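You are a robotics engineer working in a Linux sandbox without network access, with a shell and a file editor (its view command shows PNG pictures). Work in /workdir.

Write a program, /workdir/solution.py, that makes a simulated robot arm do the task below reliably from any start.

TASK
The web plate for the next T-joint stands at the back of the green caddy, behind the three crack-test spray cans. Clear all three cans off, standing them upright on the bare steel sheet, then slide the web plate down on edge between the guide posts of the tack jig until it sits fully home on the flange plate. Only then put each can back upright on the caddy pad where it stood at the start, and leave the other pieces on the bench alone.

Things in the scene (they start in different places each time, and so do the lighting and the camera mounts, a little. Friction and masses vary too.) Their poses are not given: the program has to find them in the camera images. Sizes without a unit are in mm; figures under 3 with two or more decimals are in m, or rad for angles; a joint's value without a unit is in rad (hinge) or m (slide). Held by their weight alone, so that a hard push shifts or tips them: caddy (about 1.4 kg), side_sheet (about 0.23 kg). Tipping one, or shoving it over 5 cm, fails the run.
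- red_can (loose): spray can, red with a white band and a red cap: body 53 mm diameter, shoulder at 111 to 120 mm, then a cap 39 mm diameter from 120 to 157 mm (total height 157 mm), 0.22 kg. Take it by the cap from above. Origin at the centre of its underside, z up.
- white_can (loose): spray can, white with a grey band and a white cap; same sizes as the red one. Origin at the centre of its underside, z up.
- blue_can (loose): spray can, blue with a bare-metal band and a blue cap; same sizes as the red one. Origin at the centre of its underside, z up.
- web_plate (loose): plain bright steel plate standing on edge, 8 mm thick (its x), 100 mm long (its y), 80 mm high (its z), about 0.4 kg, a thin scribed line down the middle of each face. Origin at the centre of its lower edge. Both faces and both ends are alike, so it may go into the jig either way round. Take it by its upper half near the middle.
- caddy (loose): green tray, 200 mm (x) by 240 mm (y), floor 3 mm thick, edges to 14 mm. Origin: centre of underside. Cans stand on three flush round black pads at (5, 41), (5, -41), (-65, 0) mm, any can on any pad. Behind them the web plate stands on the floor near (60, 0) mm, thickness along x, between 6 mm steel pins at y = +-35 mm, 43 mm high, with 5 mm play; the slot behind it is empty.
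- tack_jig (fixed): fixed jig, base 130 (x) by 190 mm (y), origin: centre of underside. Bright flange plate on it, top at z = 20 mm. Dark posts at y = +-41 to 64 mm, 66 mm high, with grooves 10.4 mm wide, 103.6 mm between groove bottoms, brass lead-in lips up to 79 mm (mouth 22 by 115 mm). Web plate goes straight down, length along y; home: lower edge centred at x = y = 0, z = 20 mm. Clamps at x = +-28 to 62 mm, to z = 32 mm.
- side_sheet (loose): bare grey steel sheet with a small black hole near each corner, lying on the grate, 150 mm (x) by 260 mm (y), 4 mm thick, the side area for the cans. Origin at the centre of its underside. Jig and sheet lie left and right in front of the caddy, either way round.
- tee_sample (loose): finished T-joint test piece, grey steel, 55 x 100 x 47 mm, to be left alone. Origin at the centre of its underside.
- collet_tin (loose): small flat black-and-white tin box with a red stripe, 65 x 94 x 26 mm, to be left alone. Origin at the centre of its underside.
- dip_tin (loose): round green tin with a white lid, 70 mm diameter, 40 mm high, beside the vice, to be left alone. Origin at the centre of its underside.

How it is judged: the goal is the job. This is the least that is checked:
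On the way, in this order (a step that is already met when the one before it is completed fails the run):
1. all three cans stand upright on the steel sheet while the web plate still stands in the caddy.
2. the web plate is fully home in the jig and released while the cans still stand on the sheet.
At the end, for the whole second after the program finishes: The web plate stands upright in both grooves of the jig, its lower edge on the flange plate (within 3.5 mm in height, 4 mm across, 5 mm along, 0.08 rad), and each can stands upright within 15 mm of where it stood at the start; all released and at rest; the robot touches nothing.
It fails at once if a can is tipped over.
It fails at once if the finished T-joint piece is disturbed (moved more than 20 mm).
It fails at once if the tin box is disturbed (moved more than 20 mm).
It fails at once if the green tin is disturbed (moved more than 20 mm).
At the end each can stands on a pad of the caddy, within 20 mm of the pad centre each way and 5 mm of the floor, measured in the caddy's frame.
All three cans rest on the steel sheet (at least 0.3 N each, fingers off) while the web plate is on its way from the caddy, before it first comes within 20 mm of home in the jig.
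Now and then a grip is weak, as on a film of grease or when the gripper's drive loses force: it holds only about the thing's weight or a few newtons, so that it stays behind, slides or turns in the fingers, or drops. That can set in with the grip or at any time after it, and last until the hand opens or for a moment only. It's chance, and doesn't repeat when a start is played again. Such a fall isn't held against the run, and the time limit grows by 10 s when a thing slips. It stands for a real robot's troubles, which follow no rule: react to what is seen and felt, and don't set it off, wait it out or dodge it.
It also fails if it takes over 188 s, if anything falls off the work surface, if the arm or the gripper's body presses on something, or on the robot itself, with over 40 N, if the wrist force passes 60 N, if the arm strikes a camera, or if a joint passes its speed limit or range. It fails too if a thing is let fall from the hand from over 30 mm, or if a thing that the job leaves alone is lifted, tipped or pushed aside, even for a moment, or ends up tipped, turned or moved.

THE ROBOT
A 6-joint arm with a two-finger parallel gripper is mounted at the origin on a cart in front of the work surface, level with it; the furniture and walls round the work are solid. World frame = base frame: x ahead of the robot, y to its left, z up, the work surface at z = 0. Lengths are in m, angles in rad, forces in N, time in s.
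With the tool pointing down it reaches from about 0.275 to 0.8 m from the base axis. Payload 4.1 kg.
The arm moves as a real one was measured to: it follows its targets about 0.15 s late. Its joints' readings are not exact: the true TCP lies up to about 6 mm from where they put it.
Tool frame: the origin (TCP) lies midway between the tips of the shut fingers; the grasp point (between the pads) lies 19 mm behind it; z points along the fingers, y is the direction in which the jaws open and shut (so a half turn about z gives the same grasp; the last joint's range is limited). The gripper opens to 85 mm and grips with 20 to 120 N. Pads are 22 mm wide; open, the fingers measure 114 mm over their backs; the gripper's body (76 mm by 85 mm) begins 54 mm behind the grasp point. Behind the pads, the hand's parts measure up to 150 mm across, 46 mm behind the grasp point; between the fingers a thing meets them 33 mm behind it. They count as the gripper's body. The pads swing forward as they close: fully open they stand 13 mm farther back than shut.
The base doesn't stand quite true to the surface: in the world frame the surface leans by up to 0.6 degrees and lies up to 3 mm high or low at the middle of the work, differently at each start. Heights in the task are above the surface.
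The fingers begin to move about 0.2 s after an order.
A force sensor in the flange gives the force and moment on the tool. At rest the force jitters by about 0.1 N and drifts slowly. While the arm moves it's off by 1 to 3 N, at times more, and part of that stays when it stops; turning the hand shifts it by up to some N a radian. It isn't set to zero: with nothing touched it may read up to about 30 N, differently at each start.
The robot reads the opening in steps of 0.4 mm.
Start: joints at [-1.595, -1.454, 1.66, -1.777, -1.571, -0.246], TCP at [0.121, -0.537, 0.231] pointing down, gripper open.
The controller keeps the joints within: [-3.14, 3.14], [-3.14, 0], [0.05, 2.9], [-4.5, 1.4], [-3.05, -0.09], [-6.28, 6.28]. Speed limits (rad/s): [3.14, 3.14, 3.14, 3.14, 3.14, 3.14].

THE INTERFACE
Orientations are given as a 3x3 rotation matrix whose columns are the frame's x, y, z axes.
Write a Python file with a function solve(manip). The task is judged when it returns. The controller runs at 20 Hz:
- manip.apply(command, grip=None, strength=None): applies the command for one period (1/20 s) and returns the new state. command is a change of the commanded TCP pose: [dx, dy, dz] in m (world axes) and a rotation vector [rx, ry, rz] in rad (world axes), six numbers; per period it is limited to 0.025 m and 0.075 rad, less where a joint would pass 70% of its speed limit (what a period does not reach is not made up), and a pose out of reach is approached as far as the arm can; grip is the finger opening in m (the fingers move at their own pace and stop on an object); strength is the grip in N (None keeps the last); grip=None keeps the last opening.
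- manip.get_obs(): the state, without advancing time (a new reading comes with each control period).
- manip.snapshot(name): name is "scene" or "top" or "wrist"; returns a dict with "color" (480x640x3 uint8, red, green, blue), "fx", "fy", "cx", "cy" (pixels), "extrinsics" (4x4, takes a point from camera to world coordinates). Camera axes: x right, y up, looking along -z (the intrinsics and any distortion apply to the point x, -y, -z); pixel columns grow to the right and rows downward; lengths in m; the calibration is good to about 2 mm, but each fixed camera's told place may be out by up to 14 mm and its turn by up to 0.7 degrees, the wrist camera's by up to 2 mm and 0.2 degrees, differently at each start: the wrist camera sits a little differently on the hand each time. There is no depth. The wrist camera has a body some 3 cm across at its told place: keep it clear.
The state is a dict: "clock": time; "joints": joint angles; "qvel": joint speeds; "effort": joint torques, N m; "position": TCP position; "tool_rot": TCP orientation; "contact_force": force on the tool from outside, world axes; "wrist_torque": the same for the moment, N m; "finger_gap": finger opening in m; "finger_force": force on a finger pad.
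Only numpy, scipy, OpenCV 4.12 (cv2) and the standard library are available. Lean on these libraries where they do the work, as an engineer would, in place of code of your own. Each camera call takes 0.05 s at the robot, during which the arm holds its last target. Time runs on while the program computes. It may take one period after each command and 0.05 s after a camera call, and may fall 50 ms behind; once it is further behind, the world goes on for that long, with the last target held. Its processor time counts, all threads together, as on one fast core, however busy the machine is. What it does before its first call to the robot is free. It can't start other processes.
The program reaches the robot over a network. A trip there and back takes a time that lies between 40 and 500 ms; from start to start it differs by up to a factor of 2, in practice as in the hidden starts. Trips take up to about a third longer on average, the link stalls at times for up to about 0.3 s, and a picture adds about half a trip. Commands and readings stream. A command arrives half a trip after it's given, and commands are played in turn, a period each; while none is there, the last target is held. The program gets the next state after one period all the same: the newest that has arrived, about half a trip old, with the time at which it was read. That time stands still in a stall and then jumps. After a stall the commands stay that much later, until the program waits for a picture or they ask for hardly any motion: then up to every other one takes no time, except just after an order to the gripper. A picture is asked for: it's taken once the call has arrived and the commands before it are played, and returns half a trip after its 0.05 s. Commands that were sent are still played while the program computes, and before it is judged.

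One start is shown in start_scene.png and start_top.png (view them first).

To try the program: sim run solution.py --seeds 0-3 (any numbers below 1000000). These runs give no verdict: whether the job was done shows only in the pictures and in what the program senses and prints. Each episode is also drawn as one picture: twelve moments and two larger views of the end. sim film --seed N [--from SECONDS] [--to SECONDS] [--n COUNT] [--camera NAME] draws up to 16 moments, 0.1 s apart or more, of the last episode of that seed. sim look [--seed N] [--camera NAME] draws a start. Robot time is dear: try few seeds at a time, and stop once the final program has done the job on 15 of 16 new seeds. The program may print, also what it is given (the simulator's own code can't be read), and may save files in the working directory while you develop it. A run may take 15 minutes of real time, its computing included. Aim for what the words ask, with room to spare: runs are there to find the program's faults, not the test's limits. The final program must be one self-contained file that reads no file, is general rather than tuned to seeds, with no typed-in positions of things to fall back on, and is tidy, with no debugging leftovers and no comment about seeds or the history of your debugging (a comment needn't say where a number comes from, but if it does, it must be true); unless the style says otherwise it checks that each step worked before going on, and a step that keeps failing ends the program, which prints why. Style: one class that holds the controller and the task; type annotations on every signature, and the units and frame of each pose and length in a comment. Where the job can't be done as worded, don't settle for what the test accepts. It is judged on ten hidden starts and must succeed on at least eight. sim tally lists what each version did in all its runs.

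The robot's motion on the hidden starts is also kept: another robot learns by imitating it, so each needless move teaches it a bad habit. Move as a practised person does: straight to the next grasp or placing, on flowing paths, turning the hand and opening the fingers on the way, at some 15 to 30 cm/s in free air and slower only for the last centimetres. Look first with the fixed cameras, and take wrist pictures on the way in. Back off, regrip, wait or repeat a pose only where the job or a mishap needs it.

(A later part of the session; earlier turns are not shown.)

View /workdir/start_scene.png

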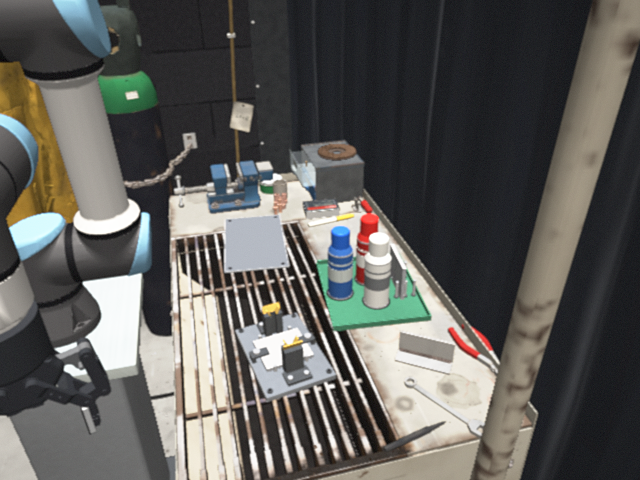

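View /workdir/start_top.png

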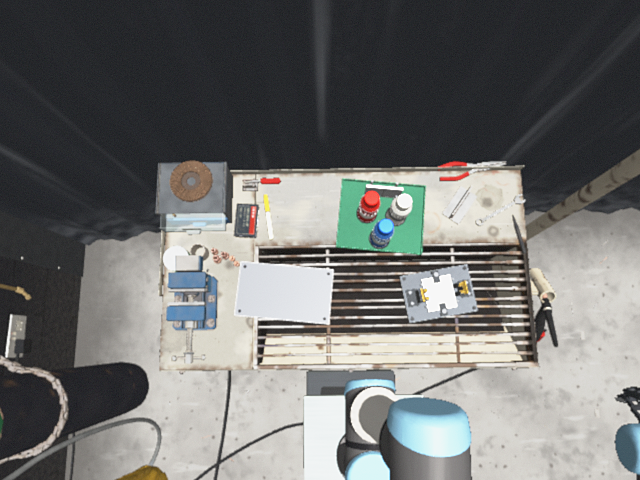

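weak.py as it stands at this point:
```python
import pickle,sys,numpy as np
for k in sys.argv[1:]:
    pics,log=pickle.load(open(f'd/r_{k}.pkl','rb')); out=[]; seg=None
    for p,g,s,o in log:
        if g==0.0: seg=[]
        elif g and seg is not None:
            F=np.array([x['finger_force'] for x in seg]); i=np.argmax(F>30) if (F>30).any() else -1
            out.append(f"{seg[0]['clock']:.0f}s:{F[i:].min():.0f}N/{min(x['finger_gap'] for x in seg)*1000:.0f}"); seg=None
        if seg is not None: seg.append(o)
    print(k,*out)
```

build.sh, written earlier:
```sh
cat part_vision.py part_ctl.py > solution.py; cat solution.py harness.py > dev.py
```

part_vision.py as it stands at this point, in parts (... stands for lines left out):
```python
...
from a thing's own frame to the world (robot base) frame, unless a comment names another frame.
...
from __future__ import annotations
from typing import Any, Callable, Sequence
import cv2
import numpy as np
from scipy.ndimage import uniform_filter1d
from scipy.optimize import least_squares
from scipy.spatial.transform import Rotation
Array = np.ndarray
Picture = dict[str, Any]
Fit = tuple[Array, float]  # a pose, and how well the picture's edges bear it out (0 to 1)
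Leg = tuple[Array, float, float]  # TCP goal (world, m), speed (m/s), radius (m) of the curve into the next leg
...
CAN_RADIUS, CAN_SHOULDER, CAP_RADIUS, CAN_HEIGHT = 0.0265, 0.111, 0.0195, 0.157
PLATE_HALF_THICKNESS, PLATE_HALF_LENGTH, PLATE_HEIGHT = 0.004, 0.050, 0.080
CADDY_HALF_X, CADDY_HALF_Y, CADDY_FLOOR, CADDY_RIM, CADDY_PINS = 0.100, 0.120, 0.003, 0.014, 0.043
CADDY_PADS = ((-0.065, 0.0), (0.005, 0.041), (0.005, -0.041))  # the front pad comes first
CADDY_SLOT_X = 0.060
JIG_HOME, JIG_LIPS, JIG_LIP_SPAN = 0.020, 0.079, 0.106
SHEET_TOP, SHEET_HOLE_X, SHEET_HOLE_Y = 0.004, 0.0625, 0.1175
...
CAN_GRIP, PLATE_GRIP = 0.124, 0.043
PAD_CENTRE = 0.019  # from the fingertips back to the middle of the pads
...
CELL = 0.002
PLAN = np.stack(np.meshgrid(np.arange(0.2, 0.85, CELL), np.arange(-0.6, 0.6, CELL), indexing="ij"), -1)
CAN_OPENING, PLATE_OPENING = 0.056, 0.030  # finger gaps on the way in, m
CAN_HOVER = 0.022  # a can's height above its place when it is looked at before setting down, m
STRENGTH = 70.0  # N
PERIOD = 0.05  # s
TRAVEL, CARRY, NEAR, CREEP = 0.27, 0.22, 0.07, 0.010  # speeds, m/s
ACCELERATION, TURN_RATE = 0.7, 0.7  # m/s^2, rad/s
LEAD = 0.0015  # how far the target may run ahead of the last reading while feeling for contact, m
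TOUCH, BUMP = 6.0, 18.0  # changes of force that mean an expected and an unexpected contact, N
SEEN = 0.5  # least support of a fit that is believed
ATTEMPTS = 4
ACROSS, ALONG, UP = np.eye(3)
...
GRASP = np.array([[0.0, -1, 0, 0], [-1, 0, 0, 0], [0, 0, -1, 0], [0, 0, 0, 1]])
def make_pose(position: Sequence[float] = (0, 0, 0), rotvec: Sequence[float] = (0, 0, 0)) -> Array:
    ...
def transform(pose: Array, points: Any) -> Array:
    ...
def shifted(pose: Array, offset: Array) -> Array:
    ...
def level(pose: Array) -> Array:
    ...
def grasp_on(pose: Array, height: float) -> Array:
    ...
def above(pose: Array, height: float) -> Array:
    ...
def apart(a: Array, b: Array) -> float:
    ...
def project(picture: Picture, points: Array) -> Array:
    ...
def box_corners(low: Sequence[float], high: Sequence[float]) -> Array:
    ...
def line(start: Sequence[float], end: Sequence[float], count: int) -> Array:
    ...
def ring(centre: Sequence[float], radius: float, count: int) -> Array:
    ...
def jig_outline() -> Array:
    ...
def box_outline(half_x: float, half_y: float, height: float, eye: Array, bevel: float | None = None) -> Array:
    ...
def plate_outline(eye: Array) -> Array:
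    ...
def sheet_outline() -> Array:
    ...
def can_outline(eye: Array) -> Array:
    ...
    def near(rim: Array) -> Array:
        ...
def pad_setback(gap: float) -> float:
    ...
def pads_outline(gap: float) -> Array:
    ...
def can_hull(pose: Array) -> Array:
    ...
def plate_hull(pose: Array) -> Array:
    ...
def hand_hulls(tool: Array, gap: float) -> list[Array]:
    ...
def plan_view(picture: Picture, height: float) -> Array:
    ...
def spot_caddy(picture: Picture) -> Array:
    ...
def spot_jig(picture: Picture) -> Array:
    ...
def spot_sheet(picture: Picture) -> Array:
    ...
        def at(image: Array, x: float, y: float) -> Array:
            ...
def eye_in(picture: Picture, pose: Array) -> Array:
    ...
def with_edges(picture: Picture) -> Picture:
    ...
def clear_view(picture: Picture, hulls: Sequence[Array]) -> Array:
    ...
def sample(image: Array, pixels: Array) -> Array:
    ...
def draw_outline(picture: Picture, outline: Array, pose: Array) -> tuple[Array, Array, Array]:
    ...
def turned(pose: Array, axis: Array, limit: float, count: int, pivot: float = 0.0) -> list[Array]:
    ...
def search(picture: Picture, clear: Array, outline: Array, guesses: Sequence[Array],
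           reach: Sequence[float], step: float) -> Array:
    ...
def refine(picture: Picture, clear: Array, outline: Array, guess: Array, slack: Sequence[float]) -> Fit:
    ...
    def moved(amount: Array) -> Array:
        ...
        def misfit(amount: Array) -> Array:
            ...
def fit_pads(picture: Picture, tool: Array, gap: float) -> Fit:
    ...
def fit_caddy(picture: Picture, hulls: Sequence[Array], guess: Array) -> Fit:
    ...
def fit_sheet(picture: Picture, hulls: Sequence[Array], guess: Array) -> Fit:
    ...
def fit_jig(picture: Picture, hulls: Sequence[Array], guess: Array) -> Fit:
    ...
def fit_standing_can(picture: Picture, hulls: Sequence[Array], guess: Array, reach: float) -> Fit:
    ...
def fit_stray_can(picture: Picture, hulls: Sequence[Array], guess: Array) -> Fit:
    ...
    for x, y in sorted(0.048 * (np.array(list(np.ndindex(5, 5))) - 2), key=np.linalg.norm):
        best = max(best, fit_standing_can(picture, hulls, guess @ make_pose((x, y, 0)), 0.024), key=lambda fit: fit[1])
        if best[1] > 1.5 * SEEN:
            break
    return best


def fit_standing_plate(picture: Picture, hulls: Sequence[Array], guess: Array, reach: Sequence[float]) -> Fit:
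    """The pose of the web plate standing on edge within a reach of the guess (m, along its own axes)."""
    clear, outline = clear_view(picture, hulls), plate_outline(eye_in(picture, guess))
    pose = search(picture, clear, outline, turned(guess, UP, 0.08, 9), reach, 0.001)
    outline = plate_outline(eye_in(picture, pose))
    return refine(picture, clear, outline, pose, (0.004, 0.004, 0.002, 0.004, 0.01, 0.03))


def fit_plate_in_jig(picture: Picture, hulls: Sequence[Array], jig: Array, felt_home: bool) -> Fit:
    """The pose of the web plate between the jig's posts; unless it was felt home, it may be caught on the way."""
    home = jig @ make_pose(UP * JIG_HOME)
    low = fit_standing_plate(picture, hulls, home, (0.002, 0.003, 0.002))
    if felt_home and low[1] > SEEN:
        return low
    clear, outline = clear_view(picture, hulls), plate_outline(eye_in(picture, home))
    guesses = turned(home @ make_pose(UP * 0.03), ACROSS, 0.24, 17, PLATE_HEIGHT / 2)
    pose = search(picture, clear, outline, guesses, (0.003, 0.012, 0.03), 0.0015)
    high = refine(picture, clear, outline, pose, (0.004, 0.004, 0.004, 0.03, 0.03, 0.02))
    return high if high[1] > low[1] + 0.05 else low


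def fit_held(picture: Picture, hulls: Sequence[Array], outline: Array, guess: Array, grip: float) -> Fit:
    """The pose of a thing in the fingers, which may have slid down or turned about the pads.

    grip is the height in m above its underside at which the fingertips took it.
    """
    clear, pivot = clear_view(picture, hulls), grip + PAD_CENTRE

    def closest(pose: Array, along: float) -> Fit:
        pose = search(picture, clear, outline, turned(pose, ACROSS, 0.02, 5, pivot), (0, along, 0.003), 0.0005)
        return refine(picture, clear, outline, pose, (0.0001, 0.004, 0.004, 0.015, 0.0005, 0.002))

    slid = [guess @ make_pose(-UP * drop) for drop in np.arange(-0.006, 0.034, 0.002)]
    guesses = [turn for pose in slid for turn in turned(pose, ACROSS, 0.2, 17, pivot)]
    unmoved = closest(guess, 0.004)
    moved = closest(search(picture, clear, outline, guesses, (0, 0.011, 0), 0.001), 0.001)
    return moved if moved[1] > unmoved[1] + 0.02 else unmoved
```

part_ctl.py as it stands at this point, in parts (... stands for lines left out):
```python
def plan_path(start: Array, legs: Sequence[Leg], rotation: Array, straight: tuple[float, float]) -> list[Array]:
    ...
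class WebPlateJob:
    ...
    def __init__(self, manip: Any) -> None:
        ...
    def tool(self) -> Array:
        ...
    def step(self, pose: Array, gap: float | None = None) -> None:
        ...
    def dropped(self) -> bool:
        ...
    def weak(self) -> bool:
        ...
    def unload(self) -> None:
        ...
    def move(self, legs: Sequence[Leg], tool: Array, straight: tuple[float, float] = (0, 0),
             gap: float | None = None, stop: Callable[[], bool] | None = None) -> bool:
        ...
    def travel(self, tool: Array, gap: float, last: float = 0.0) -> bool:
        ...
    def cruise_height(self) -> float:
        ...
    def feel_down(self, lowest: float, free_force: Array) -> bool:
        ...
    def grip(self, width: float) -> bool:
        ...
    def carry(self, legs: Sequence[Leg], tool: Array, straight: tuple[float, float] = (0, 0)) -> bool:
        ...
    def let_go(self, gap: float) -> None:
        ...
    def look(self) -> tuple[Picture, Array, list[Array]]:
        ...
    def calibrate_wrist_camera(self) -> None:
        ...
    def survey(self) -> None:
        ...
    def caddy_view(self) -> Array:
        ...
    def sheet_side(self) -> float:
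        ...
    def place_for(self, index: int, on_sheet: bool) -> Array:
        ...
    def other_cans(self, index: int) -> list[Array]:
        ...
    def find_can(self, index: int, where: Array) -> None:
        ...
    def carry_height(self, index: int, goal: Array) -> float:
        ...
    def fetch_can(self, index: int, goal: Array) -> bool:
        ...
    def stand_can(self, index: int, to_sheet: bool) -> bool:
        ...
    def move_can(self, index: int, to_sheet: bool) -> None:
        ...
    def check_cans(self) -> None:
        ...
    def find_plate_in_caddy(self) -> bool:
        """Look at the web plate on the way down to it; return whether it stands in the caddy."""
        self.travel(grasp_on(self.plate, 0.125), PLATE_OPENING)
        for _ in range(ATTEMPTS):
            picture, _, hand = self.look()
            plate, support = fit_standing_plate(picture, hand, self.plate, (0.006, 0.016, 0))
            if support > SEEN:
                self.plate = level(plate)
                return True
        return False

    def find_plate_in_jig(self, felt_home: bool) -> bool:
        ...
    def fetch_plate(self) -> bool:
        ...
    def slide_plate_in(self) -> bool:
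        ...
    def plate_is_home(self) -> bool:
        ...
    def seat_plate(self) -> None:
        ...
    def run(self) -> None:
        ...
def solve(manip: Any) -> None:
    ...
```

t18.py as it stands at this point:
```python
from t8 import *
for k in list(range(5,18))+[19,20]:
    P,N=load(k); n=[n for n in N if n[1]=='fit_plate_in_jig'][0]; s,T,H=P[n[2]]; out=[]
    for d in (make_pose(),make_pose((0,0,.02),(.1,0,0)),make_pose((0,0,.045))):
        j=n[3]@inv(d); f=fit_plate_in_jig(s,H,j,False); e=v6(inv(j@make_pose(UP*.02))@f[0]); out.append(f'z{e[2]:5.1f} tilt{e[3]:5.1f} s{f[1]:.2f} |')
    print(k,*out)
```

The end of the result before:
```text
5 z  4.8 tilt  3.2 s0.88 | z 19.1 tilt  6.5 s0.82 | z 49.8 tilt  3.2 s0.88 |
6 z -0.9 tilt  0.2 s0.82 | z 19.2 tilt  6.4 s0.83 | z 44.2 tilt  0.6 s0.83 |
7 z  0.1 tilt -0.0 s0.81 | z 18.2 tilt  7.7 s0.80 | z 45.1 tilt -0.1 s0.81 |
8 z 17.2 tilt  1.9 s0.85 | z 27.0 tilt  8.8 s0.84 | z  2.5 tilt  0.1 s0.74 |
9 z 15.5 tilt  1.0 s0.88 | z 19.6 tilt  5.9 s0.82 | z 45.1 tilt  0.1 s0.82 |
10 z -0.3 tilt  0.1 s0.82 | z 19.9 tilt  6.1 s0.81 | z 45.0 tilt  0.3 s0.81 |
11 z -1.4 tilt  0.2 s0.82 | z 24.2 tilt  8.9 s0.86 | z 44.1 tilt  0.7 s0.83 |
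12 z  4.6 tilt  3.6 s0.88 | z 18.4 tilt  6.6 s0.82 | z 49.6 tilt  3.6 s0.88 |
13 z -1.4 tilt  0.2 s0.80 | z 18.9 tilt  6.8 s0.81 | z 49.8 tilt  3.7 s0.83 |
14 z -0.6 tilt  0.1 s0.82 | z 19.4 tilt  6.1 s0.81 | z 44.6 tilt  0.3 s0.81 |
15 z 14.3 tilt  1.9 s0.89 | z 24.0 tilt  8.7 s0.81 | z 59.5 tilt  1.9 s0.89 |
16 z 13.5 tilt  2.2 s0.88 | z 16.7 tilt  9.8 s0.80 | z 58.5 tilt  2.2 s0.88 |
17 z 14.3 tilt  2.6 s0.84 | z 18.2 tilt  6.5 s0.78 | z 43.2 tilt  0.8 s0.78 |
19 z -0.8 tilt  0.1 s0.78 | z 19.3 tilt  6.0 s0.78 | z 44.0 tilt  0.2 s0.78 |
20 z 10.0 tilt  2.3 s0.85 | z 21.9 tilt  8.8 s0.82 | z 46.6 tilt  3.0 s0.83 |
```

```bash
cd /workdir; python3 - <<'E'
s=open('part_vision.py').read()
def cut(a,b,new):
    global s
    i=s.index(a); j=s.index(b,i) if b else len(s); s=s[:i]+new+s[j:]
cut("    low = fit_standing_plate(picture, hulls, home","def fit_held(",'''    clear, outline = clear_view(picture, hulls), plate_outline(eye_in(picture, home))
    outline = outline[(outline[:, 2] > JIG_LIPS - JIG_HOME) | (np.abs(outline[:, 1]) < 0.036)]  # not behind the posts
    pose = search(picture, clear, outline, turned(home, UP, 0.02, 3), (0.002, 0.003, 0.002), 0.0005)
    low = refine(picture, clear, outline, pose, (0.004, 0.004, 0.002, 0.004, 0.01, 0.03))
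    if felt_home and low[1] > SEEN:
        return low
    guesses = turned(home @ make_pose(UP * 0.03), ACROSS, 0.24, 17, PLATE_HEIGHT / 2)
    pose = search(picture, clear, outline, guesses, (0.003, 0.012, 0.03), 0.0015)
    high = refine(picture, clear, outline, pose, (0.004, 0.004, 0.004, 0.03, 0.03, 0.02))
    return high if high[1] > low[1] + 0.05 else low


''')
s=s.replace('''def fit_standing_plate(picture: Picture, hulls: Sequence[Array], guess: Array, reach: Sequence[float]) -> Fit:
    """The pose of the web plate standing on edge within a reach of the guess (m, along its own axes)."""''','''def fit_plate_in_caddy(picture: Picture, hulls: Sequence[Array], guess: Array) -> Fit:
    """The pose of the web plate standing between the caddy's pins, near the guess."""''').replace("turned(guess, UP, 0.08, 9), reach, 0.001)","turned(guess, UP, 0.08, 9), (0.006, 0.016, 0), 0.001)")
open('part_vision.py','w').write(s)
s=open('part_ctl.py').read()
s=s.replace("fit_standing_plate(picture, hand, self.plate, (0.006, 0.016, 0))","fit_plate_in_caddy(picture, hand, self.plate)")
open('part_ctl.py','w').write(s)
E
sh build.sh; sed -i 's/^    print(k,\*out)/    f=fit_plate_in_jig(s,H,n[3],True); print(k,*out,"felt",v6(inv(n[3]@make_pose(UP*.02))@f[0]).round(1),round(f[1],2))/' t18.py; python3 t18.py
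```

```text
5 z  0.2 tilt -0.0 s0.90 | z 16.3 tilt 10.4 s0.90 | z 40.5 tilt  5.0 s0.90 | felt [-1.  -0.6  0.2 -0.   0.2  0.1] 0.9
6 z -0.0 tilt  0.0 s0.91 | z 17.3 tilt  8.7 s0.91 | z 41.4 tilt  3.7 s0.91 | felt [-0.9 -0.7 -0.   0.  -0.1 -0. ] 0.91
7 z  0.0 tilt  0.0 s0.92 | z 16.9 tilt 10.2 s0.91 | z 42.0 tilt  3.5 s0.92 | felt [-1.  -0.2  0.   0.   0.1 -0.1] 0.92
8 z  1.9 tilt  0.0 s0.88 | z 18.6 tilt 10.6 s0.85 | z 41.3 tilt  8.7 s0.83 | felt [-0.7 -0.4  1.8  0.   0.   0.1] 0.88
9 z  0.0 tilt  0.0 s0.93 | z 16.8 tilt 10.3 s0.90 | z 43.1 tilt  2.0 s0.93 | felt [-1.  -0.3  0.   0.   0.1  0.1] 0.93
10 z  0.0 tilt  0.0 s0.91 | z 16.8 tilt 10.4 s0.87 | z 43.4 tilt  1.9 s0.88 | felt [-1.2 -0.1  0.   0.  -0.  -0.1] 0.91
11 z -0.1 tilt -0.0 s0.90 | z 21.9 tilt  3.6 s0.89 | z 43.0 tilt  1.8 s0.91 | felt [-0.5 -0.6 -0.1 -0.   0.  -0. ] 0.9
12 z -0.8 tilt  0.0 s0.91 | z 15.4 tilt 10.6 s0.90 | z 40.6 tilt  3.8 s0.90 | felt [-0.9 -0.5 -0.8  0.   0.  -0.1] 0.91
13 z -0.1 tilt  0.0 s0.91 | z 17.2 tilt  8.5 s0.90 | z 42.8 tilt  1.9 s0.90 | felt [-0.4 -0.6 -0.1  0.   0.2 -0. ] 0.91
14 z -0.6 tilt  0.0 s0.90 | z 18.7 tilt  7.0 s0.87 | z 44.7 tilt  0.3 s0.89 | felt [-1.8 -0.1 -0.6  0.   0.3 -0. ] 0.9
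15 z -0.2 tilt  0.0 s0.88 | z 22.1 tilt  3.6 s0.88 | z 49.2 tilt -3.3 s0.88 | felt [-0.7 -0.6 -0.2  0.   0.2 -0. ] 0.88
16 z  0.0 tilt  0.0 s0.91 | z 15.5 tilt 11.8 s0.90 | z 41.4 tilt  3.9 s0.91 | felt [-0.9 -1.   0.   0.   0.1 -0.1] 0.91
17 z -0.9 tilt  0.0 s0.86 | z 15.1 tilt 10.7 s0.88 | z 40.3 tilt  3.8 s0.88 | felt [-0.7 -0.3 -0.9  0.  -0.   0.2] 0.86
19 z -0.6 tilt  0.0 s0.85 | z 18.4 tilt  7.0 s0.85 | z 46.5 tilt -1.5 s0.84 | felt [-1.   2.  -0.6  0.  -0.3  0.2] 0.85
20 z  3.5 tilt  0.1 s0.88 | z 21.2 tilt 10.4 s0.83 | z 46.3 tilt  3.7 s0.84 | felt [-1.1 -0.1  3.5  0.1  0.3  0. ] 0.88
```

```bash
cd /workdir; sim run solution.py --seeds 102-102; sim run solution.py --seeds 200-207
```

```text
seed 102: ran (63.06 s, 1.8 s of it while the program computed)
  peaks (forces smoothed over 0.04 s; joint_speed as a share of its limit): {'wrist_N': 21.21, 'joint_speed': 0.26}
  printed:
    done: the web plate is home and the cans are back on their pads
seed 102 drawn, picture: /workdir/pics/film_33_102.png
1 run
seed 200: ran (65.31 s, 1.81 s of it while the program computed)
  peaks (forces smoothed over 0.04 s; joint_speed as a share of its limit): {'wrist_N': 19.37, 'joint_speed': 0.25}
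  printed:
    done: the web plate is home and the cans are back on their pads
seed 201: ran (61.18 s, 1.71 s of it while the program computed)
  peaks (forces smoothed over 0.04 s; joint_speed as a share of its limit): {'wrist_N': 18.24, 'joint_speed': 0.24}
  printed:
    done: the web plate is home and the cans are back on their pads
seed 202: ran (60.9 s, 1.55 s of it while the program computed)
  peaks (forces smoothed over 0.04 s; joint_speed as a share of its limit): {'wrist_N': 17.48, 'joint_speed': 0.29}
  printed:
    done: the web plate is home and the cans are back on their pads
seed 203: ran (59.84 s, 1.82 s of it while the program computed)
  peaks (forces smoothed over 0.04 s; joint_speed as a share of its limit): {'wrist_N': 18.79, 'joint_speed': 0.25}
  printed:
    done: the web plate is home and the cans are back on their pads
seed 204: ran (59.84 s, 1.7 s of it while the program computed)
  peaks (forces smoothed over 0.04 s; joint_speed as a share of its limit): {'wrist_N': 18.94, 'joint_speed': 0.25}
  printed:
    done: the web plate is home and the cans are back on their pads
seed 205: ran (62.37 s, 1.68 s of it while the program computed)
  peaks (forces smoothed over 0.04 s; joint_speed as a share of its limit): {'wrist_N': 20.66, 'joint_speed': 0.26}
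  printed:
    done: the web plate is home and the cans are back on their pads
seed 206: ran (71.61 s, 1.67 s of it while the program computed)
  peaks (forces smoothed over 0.04 s; joint_speed as a share of its limit): {'wrist_N': 20.15, 'joint_speed': 0.24}
  printed:
    the web plate did not come away from the caddy
    done: the web plate is home and the cans are back on their pads
seed 207: ran (63.83 s, 1.65 s of it while the program computed)
  peaks (forces smoothed over 0.04 s; joint_speed as a share of its limit): {'wrist_N': 20.92, 'joint_speed': 0.23}
  printed:
    done: the web plate is home and the cans are back on their pads
seed 200 drawn, picture: /workdir/pics/film_41_200.png
seed 201 drawn, picture: /workdir/pics/film_41_201.png
seed 202 drawn, picture: /workdir/pics/film_41_202.png
seed 203 drawn, picture: /workdir/pics/film_41_203.png
seed 204 drawn, picture: /workdir/pics/film_41_204.png
seed 205 drawn, picture: /workdir/pics/film_41_205.png
seed 206 drawn, picture: /workdir/pics/film_41_206.png
seed 207 drawn, picture: /workdir/pics/film_41_207.png
8 run
```

```bash
cd /workdir; sim run solution.py --seeds 208-215 | grep -v drawn; sim film --seed 206 --from 28 --to 40 --n 12 --camera wrist; ls pics | grep -E "_2[01][0-9]"
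```

```text
seed 208: ran (65.29 s, 1.63 s of it while the program computed)
  peaks (forces smoothed over 0.04 s; joint_speed as a share of its limit): {'wrist_N': 16.7, 'joint_speed': 0.23}
  printed:
    done: the web plate is home and the cans are back on their pads
seed 209: ran (62.48 s, 1.81 s of it while the program computed)
  peaks (forces smoothed over 0.04 s; joint_speed as a share of its limit): {'wrist_N': 19.72, 'joint_speed': 0.26}
  printed:
    done: the web plate is home and the cans are back on their pads
seed 210: ran (68.0 s, 1.74 s of it while the program computed)
  peaks (forces smoothed over 0.04 s; joint_speed as a share of its limit): {'wrist_N': 17.76, 'joint_speed': 0.25}
  printed:
    the web plate did not come away from the caddy
    done: the web plate is home and the cans are back on their pads
seed 211: ran (60.24 s, 1.77 s of it while the program computed)
  peaks (forces smoothed over 0.04 s; joint_speed as a share of its limit): {'wrist_N': 15.9, 'joint_speed': 0.24}
  printed:
    done: the web plate is home and the cans are back on their pads
seed 212: ran (62.96 s, 1.77 s of it while the program computed)
  peaks (forces smoothed over 0.04 s; joint_speed as a share of its limit): {'wrist_N': 20.02, 'joint_speed': 0.23}
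  printed:
    done: the web plate is home and the cans are back on their pads
seed 213: ran (62.7 s, 1.71 s of it while the program computed)
  peaks (forces smoothed over 0.04 s; joint_speed as a share of its limit): {'wrist_N': 20.21, 'joint_speed': 0.24}
  printed:
    done: the web plate is home and the cans are back on their pads
seed 214: ran (60.09 s, 1.7 s of it while the program computed)
  peaks (forces smoothed over 0.04 s; joint_speed as a share of its limit): {'wrist_N': 18.33, 'joint_speed': 0.24}
  printed:
    done: the web plate is home and the cans are back on their pads
seed 215: ran (63.45 s, 1.58 s of it while the program computed)
  peaks (forces smoothed over 0.04 s; joint_speed as a share of its limit): {'wrist_N': 22.32, 'joint_speed': 0.23}
  printed:
    done: the web plate is home and the cans are back on their pads
8 run
picture: /workdir/pics/part_4_206.png
film_41_200.png
film_41_201.png
film_41_202.png
film_41_203.png
film_41_204.png
film_41_205.png
film_41_206.png
film_41_207.png
film_49_208.png
film_49_209.png
film_49_210.png
film_49_211.png
film_49_212.png
film_49_213.png
film_49_214.png
film_49_215.png
part_4_206.png
```

```bash
cd /workdir; python3 -c "
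import cv2,glob,numpy as np
F=sorted(glob.glob('pics/film_4[19]_2*.png'),key=lambda f:f[-7:]); o=[]
for f in F:
    i=cv2.imread(f); h=i.shape[0]; w=cv2.resize(i[h-450:,:600],(300,225),interpolation=cv2.INTER_AREA); t=cv2.resize(i[h-450+130:h-450+330,600+170:600+470],(338,225),interpolation=cv2.INTER_CUBIC); x=np.hstack([w,t]); x=np.clip(x*1.5,0,255).astype('u1'); cv2.putText(x,f[-7:-4],(4,18),0,.6,(0,255,255),2); o.append(x)
o+=[o[0]*0]*2
cv2.imwrite('m.png',np.vstack([np.hstack(o[i:i+3]) for i in range(0,18,3)]))"; sim film --seed 210 --from 27 --to 36 --n 12 --camera wrist;  sim run dev.py --seeds 206-206; sim run dev.py --seeds 210-210; python3 weak.py 21 22
```

View /workdir/m.png

View /workdir/pics/part_4_206.png

```text
picture: /workdir/pics/part_5_210.png
seed 206: ran (65.27 s, 2.02 s of it while the program computed)
  peaks (forces smoothed over 0.04 s; joint_speed as a share of its limit): {'wrist_N': 20.44, 'joint_speed': 0.24}
  printed:
    done: the web plate is home and the cans are back on their pads
    log 21 snap 0.36 min support 0.77 touch 0.3 -1.8 1.0 -0.9 0.5 0.5 0.5
seed 206 drawn, picture: /workdir/pics/film_50_206.png
1 run
seed 210: ran (61.84 s, 1.56 s of it while the program computed)
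  peaks (forces smoothed over 0.04 s; joint_speed as a share of its limit): {'wrist_N': 19.65, 'joint_speed': 0.25}
  printed:
    done: the web plate is home and the cans are back on their pads
    log 22 snap 0.26 min support 0.77 touch -1.0 0.1 1.4 -1.0 0.6 0.7 0.7
seed 210 drawn, picture: /workdir/pics/film_51_210.png
1 run
21 6s:70N/38 14s:70N/38 23s:70N/38 31s:68N/7 42s:69N/38 50s:69N/38 57s:70N/38
22 6s:70N/38 14s:70N/38 21s:70N/38 30s:68N/7 40s:69N/38 47s:41N/38 54s:69N/38
```

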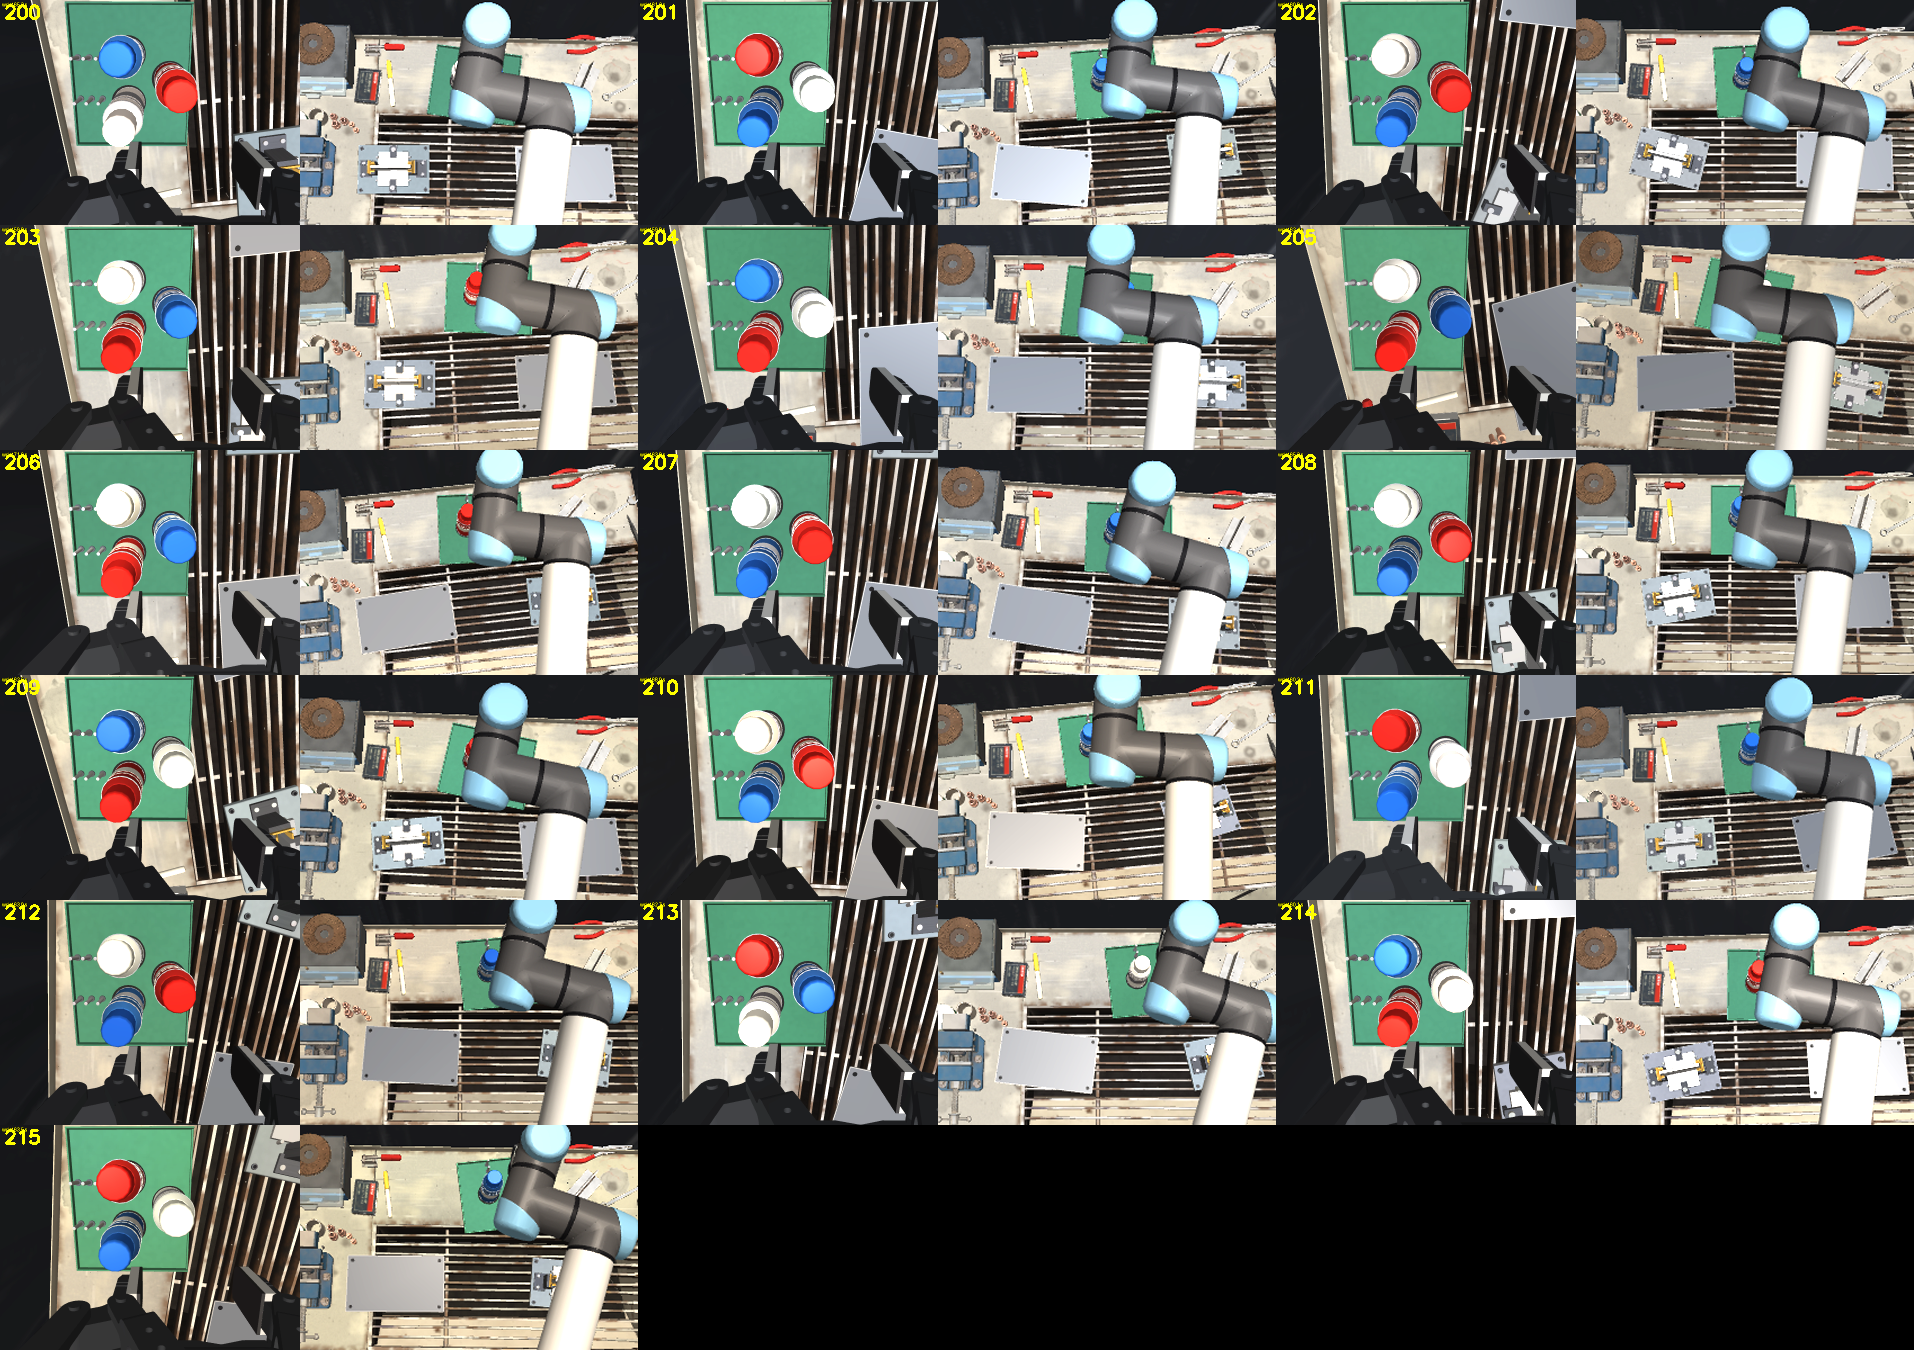

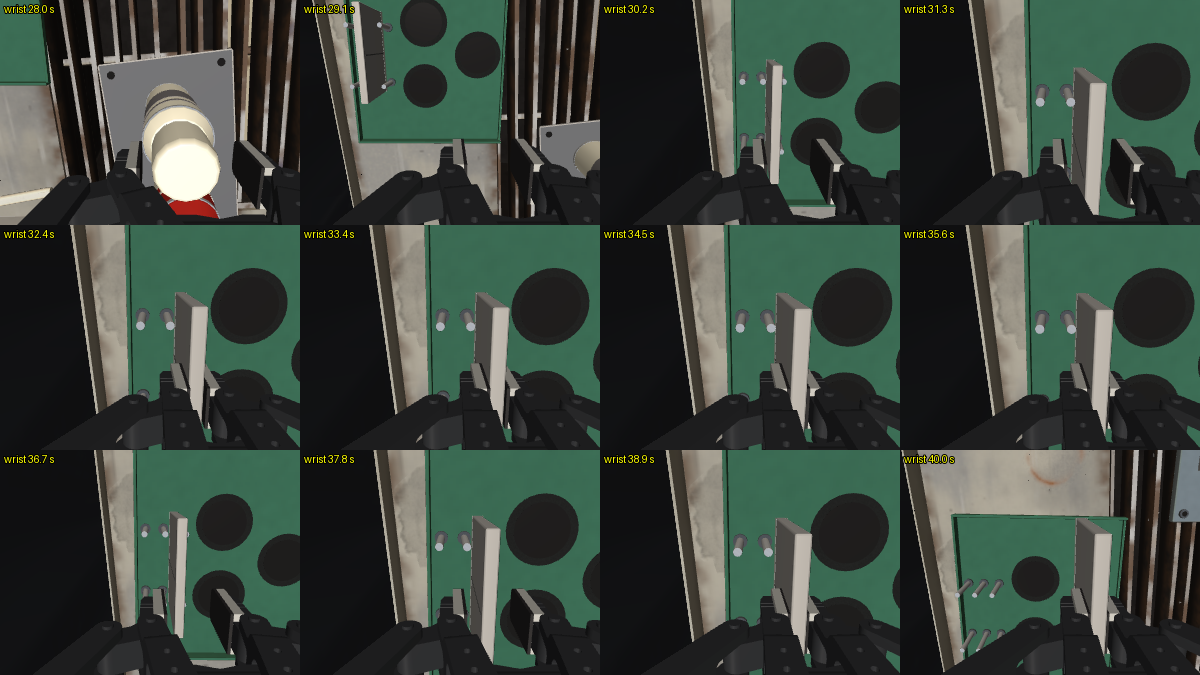

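```bash
cd /workdir; python3 - <<'E'
import ast,re
src=open('solution.py').read(); t=ast.parse(src)
print('classes',[n.name for n in ast.walk(t) if isinstance(n,ast.ClassDef)])
print('unannotated',[f.name for f in ast.walk(t) if isinstance(f,ast.FunctionDef) and (f.returns is None or any(a.annotation is None and a.arg!='self' for a in f.args.args))])
names={f.name for f in ast.walk(t) if isinstance(f,ast.FunctionDef)}|{n.id for n in ast.walk(t) if isinstance(n,ast.Name) and n.id.isupper()}|{a.name for n in ast.walk(t) if isinstance(n,ast.ImportFrom) for a in n.names}
print('used once',[n for n in names if len(re.findall(r'\b'+n+r'\b',src))<2]); print(re.findall(r'seed|open\(|pickle',src), len(src.splitlines()))
E
mkdir -p dev_files; mv t*.py p1.py probe*.py ba*.py vis.py dbg.py dev.py exp.py inj*.py harness.py notes.py part_*.py pv2.py rect.py show.py weak.py build.sh m.png m0.png d lk dev_files/; rm -rf __pycache__; ls; sim tally | tail -30
```

```text
classes ['WebPlateJob']
unannotated []
used once ['__init__', 'annotations', 'solve']
[] 943
dev_files
pics
solution.py
start_scene.png
start_top.png
versions 1-2: 3 runs
version 3, dev.py: 1 runs, on seeds 0; peak wrist force 43 N, highest fall 0 mm, largest shift of a thing to be left alone 0 mm
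version 4, exp.py: 2 runs, on seeds 0-1; peak wrist force 58 N, highest fall 0 mm, largest shift of a thing to be left alone 399 mm
version 5, dev.py: 2 runs, on seeds 2-3; peak wrist force 62 N, highest fall 0 mm, largest shift of a thing to be left alone 323 mm
version 6, dev.py: 4 runs, on seeds 2-5; peak wrist force 22 N, highest fall 3 mm, largest shift of a thing to be left alone 5 mm
version 7, dev.py: 8 runs, on seeds 6-13; peak wrist force 21 N, highest fall 0 mm, largest shift of a thing to be left alone 1 mm
version 8, inj.py: 1 runs, on seeds 14; peak wrist force 20 N, highest fall 24 mm, largest shift of a thing to be left alone 348 mm
version 9, inj.py: 1 runs, on seeds 15; peak wrist force 4 N, highest fall 30 mm, largest shift of a thing to be left alone 324 mm
version 10, inj.py: 1 runs, on seeds 14; peak wrist force 41 N, highest fall 33 mm, largest shift of a thing to be left alone 347 mm
version 11, solution.py: 8 runs, on seeds 100-107; peak wrist force 20 N, highest fall 0 mm, largest shift of a thing to be left alone 1 mm
version 12, dev.py: 1 runs, on seeds 102; peak wrist force 20 N, highest fall 0 mm, largest shift of a thing to be left alone 335 mm
version 13, solution.py as it stands: 17 runs, on seeds 102,200-215; peak wrist force 22 N, highest fall 0 mm, largest shift of a thing to be left alone 1 mm
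version 14, dev.py: 2 runs, on seeds 206,210; peak wrist force 20 N, highest fall 0 mm, largest shift of a thing to be left alone 0 mm
```

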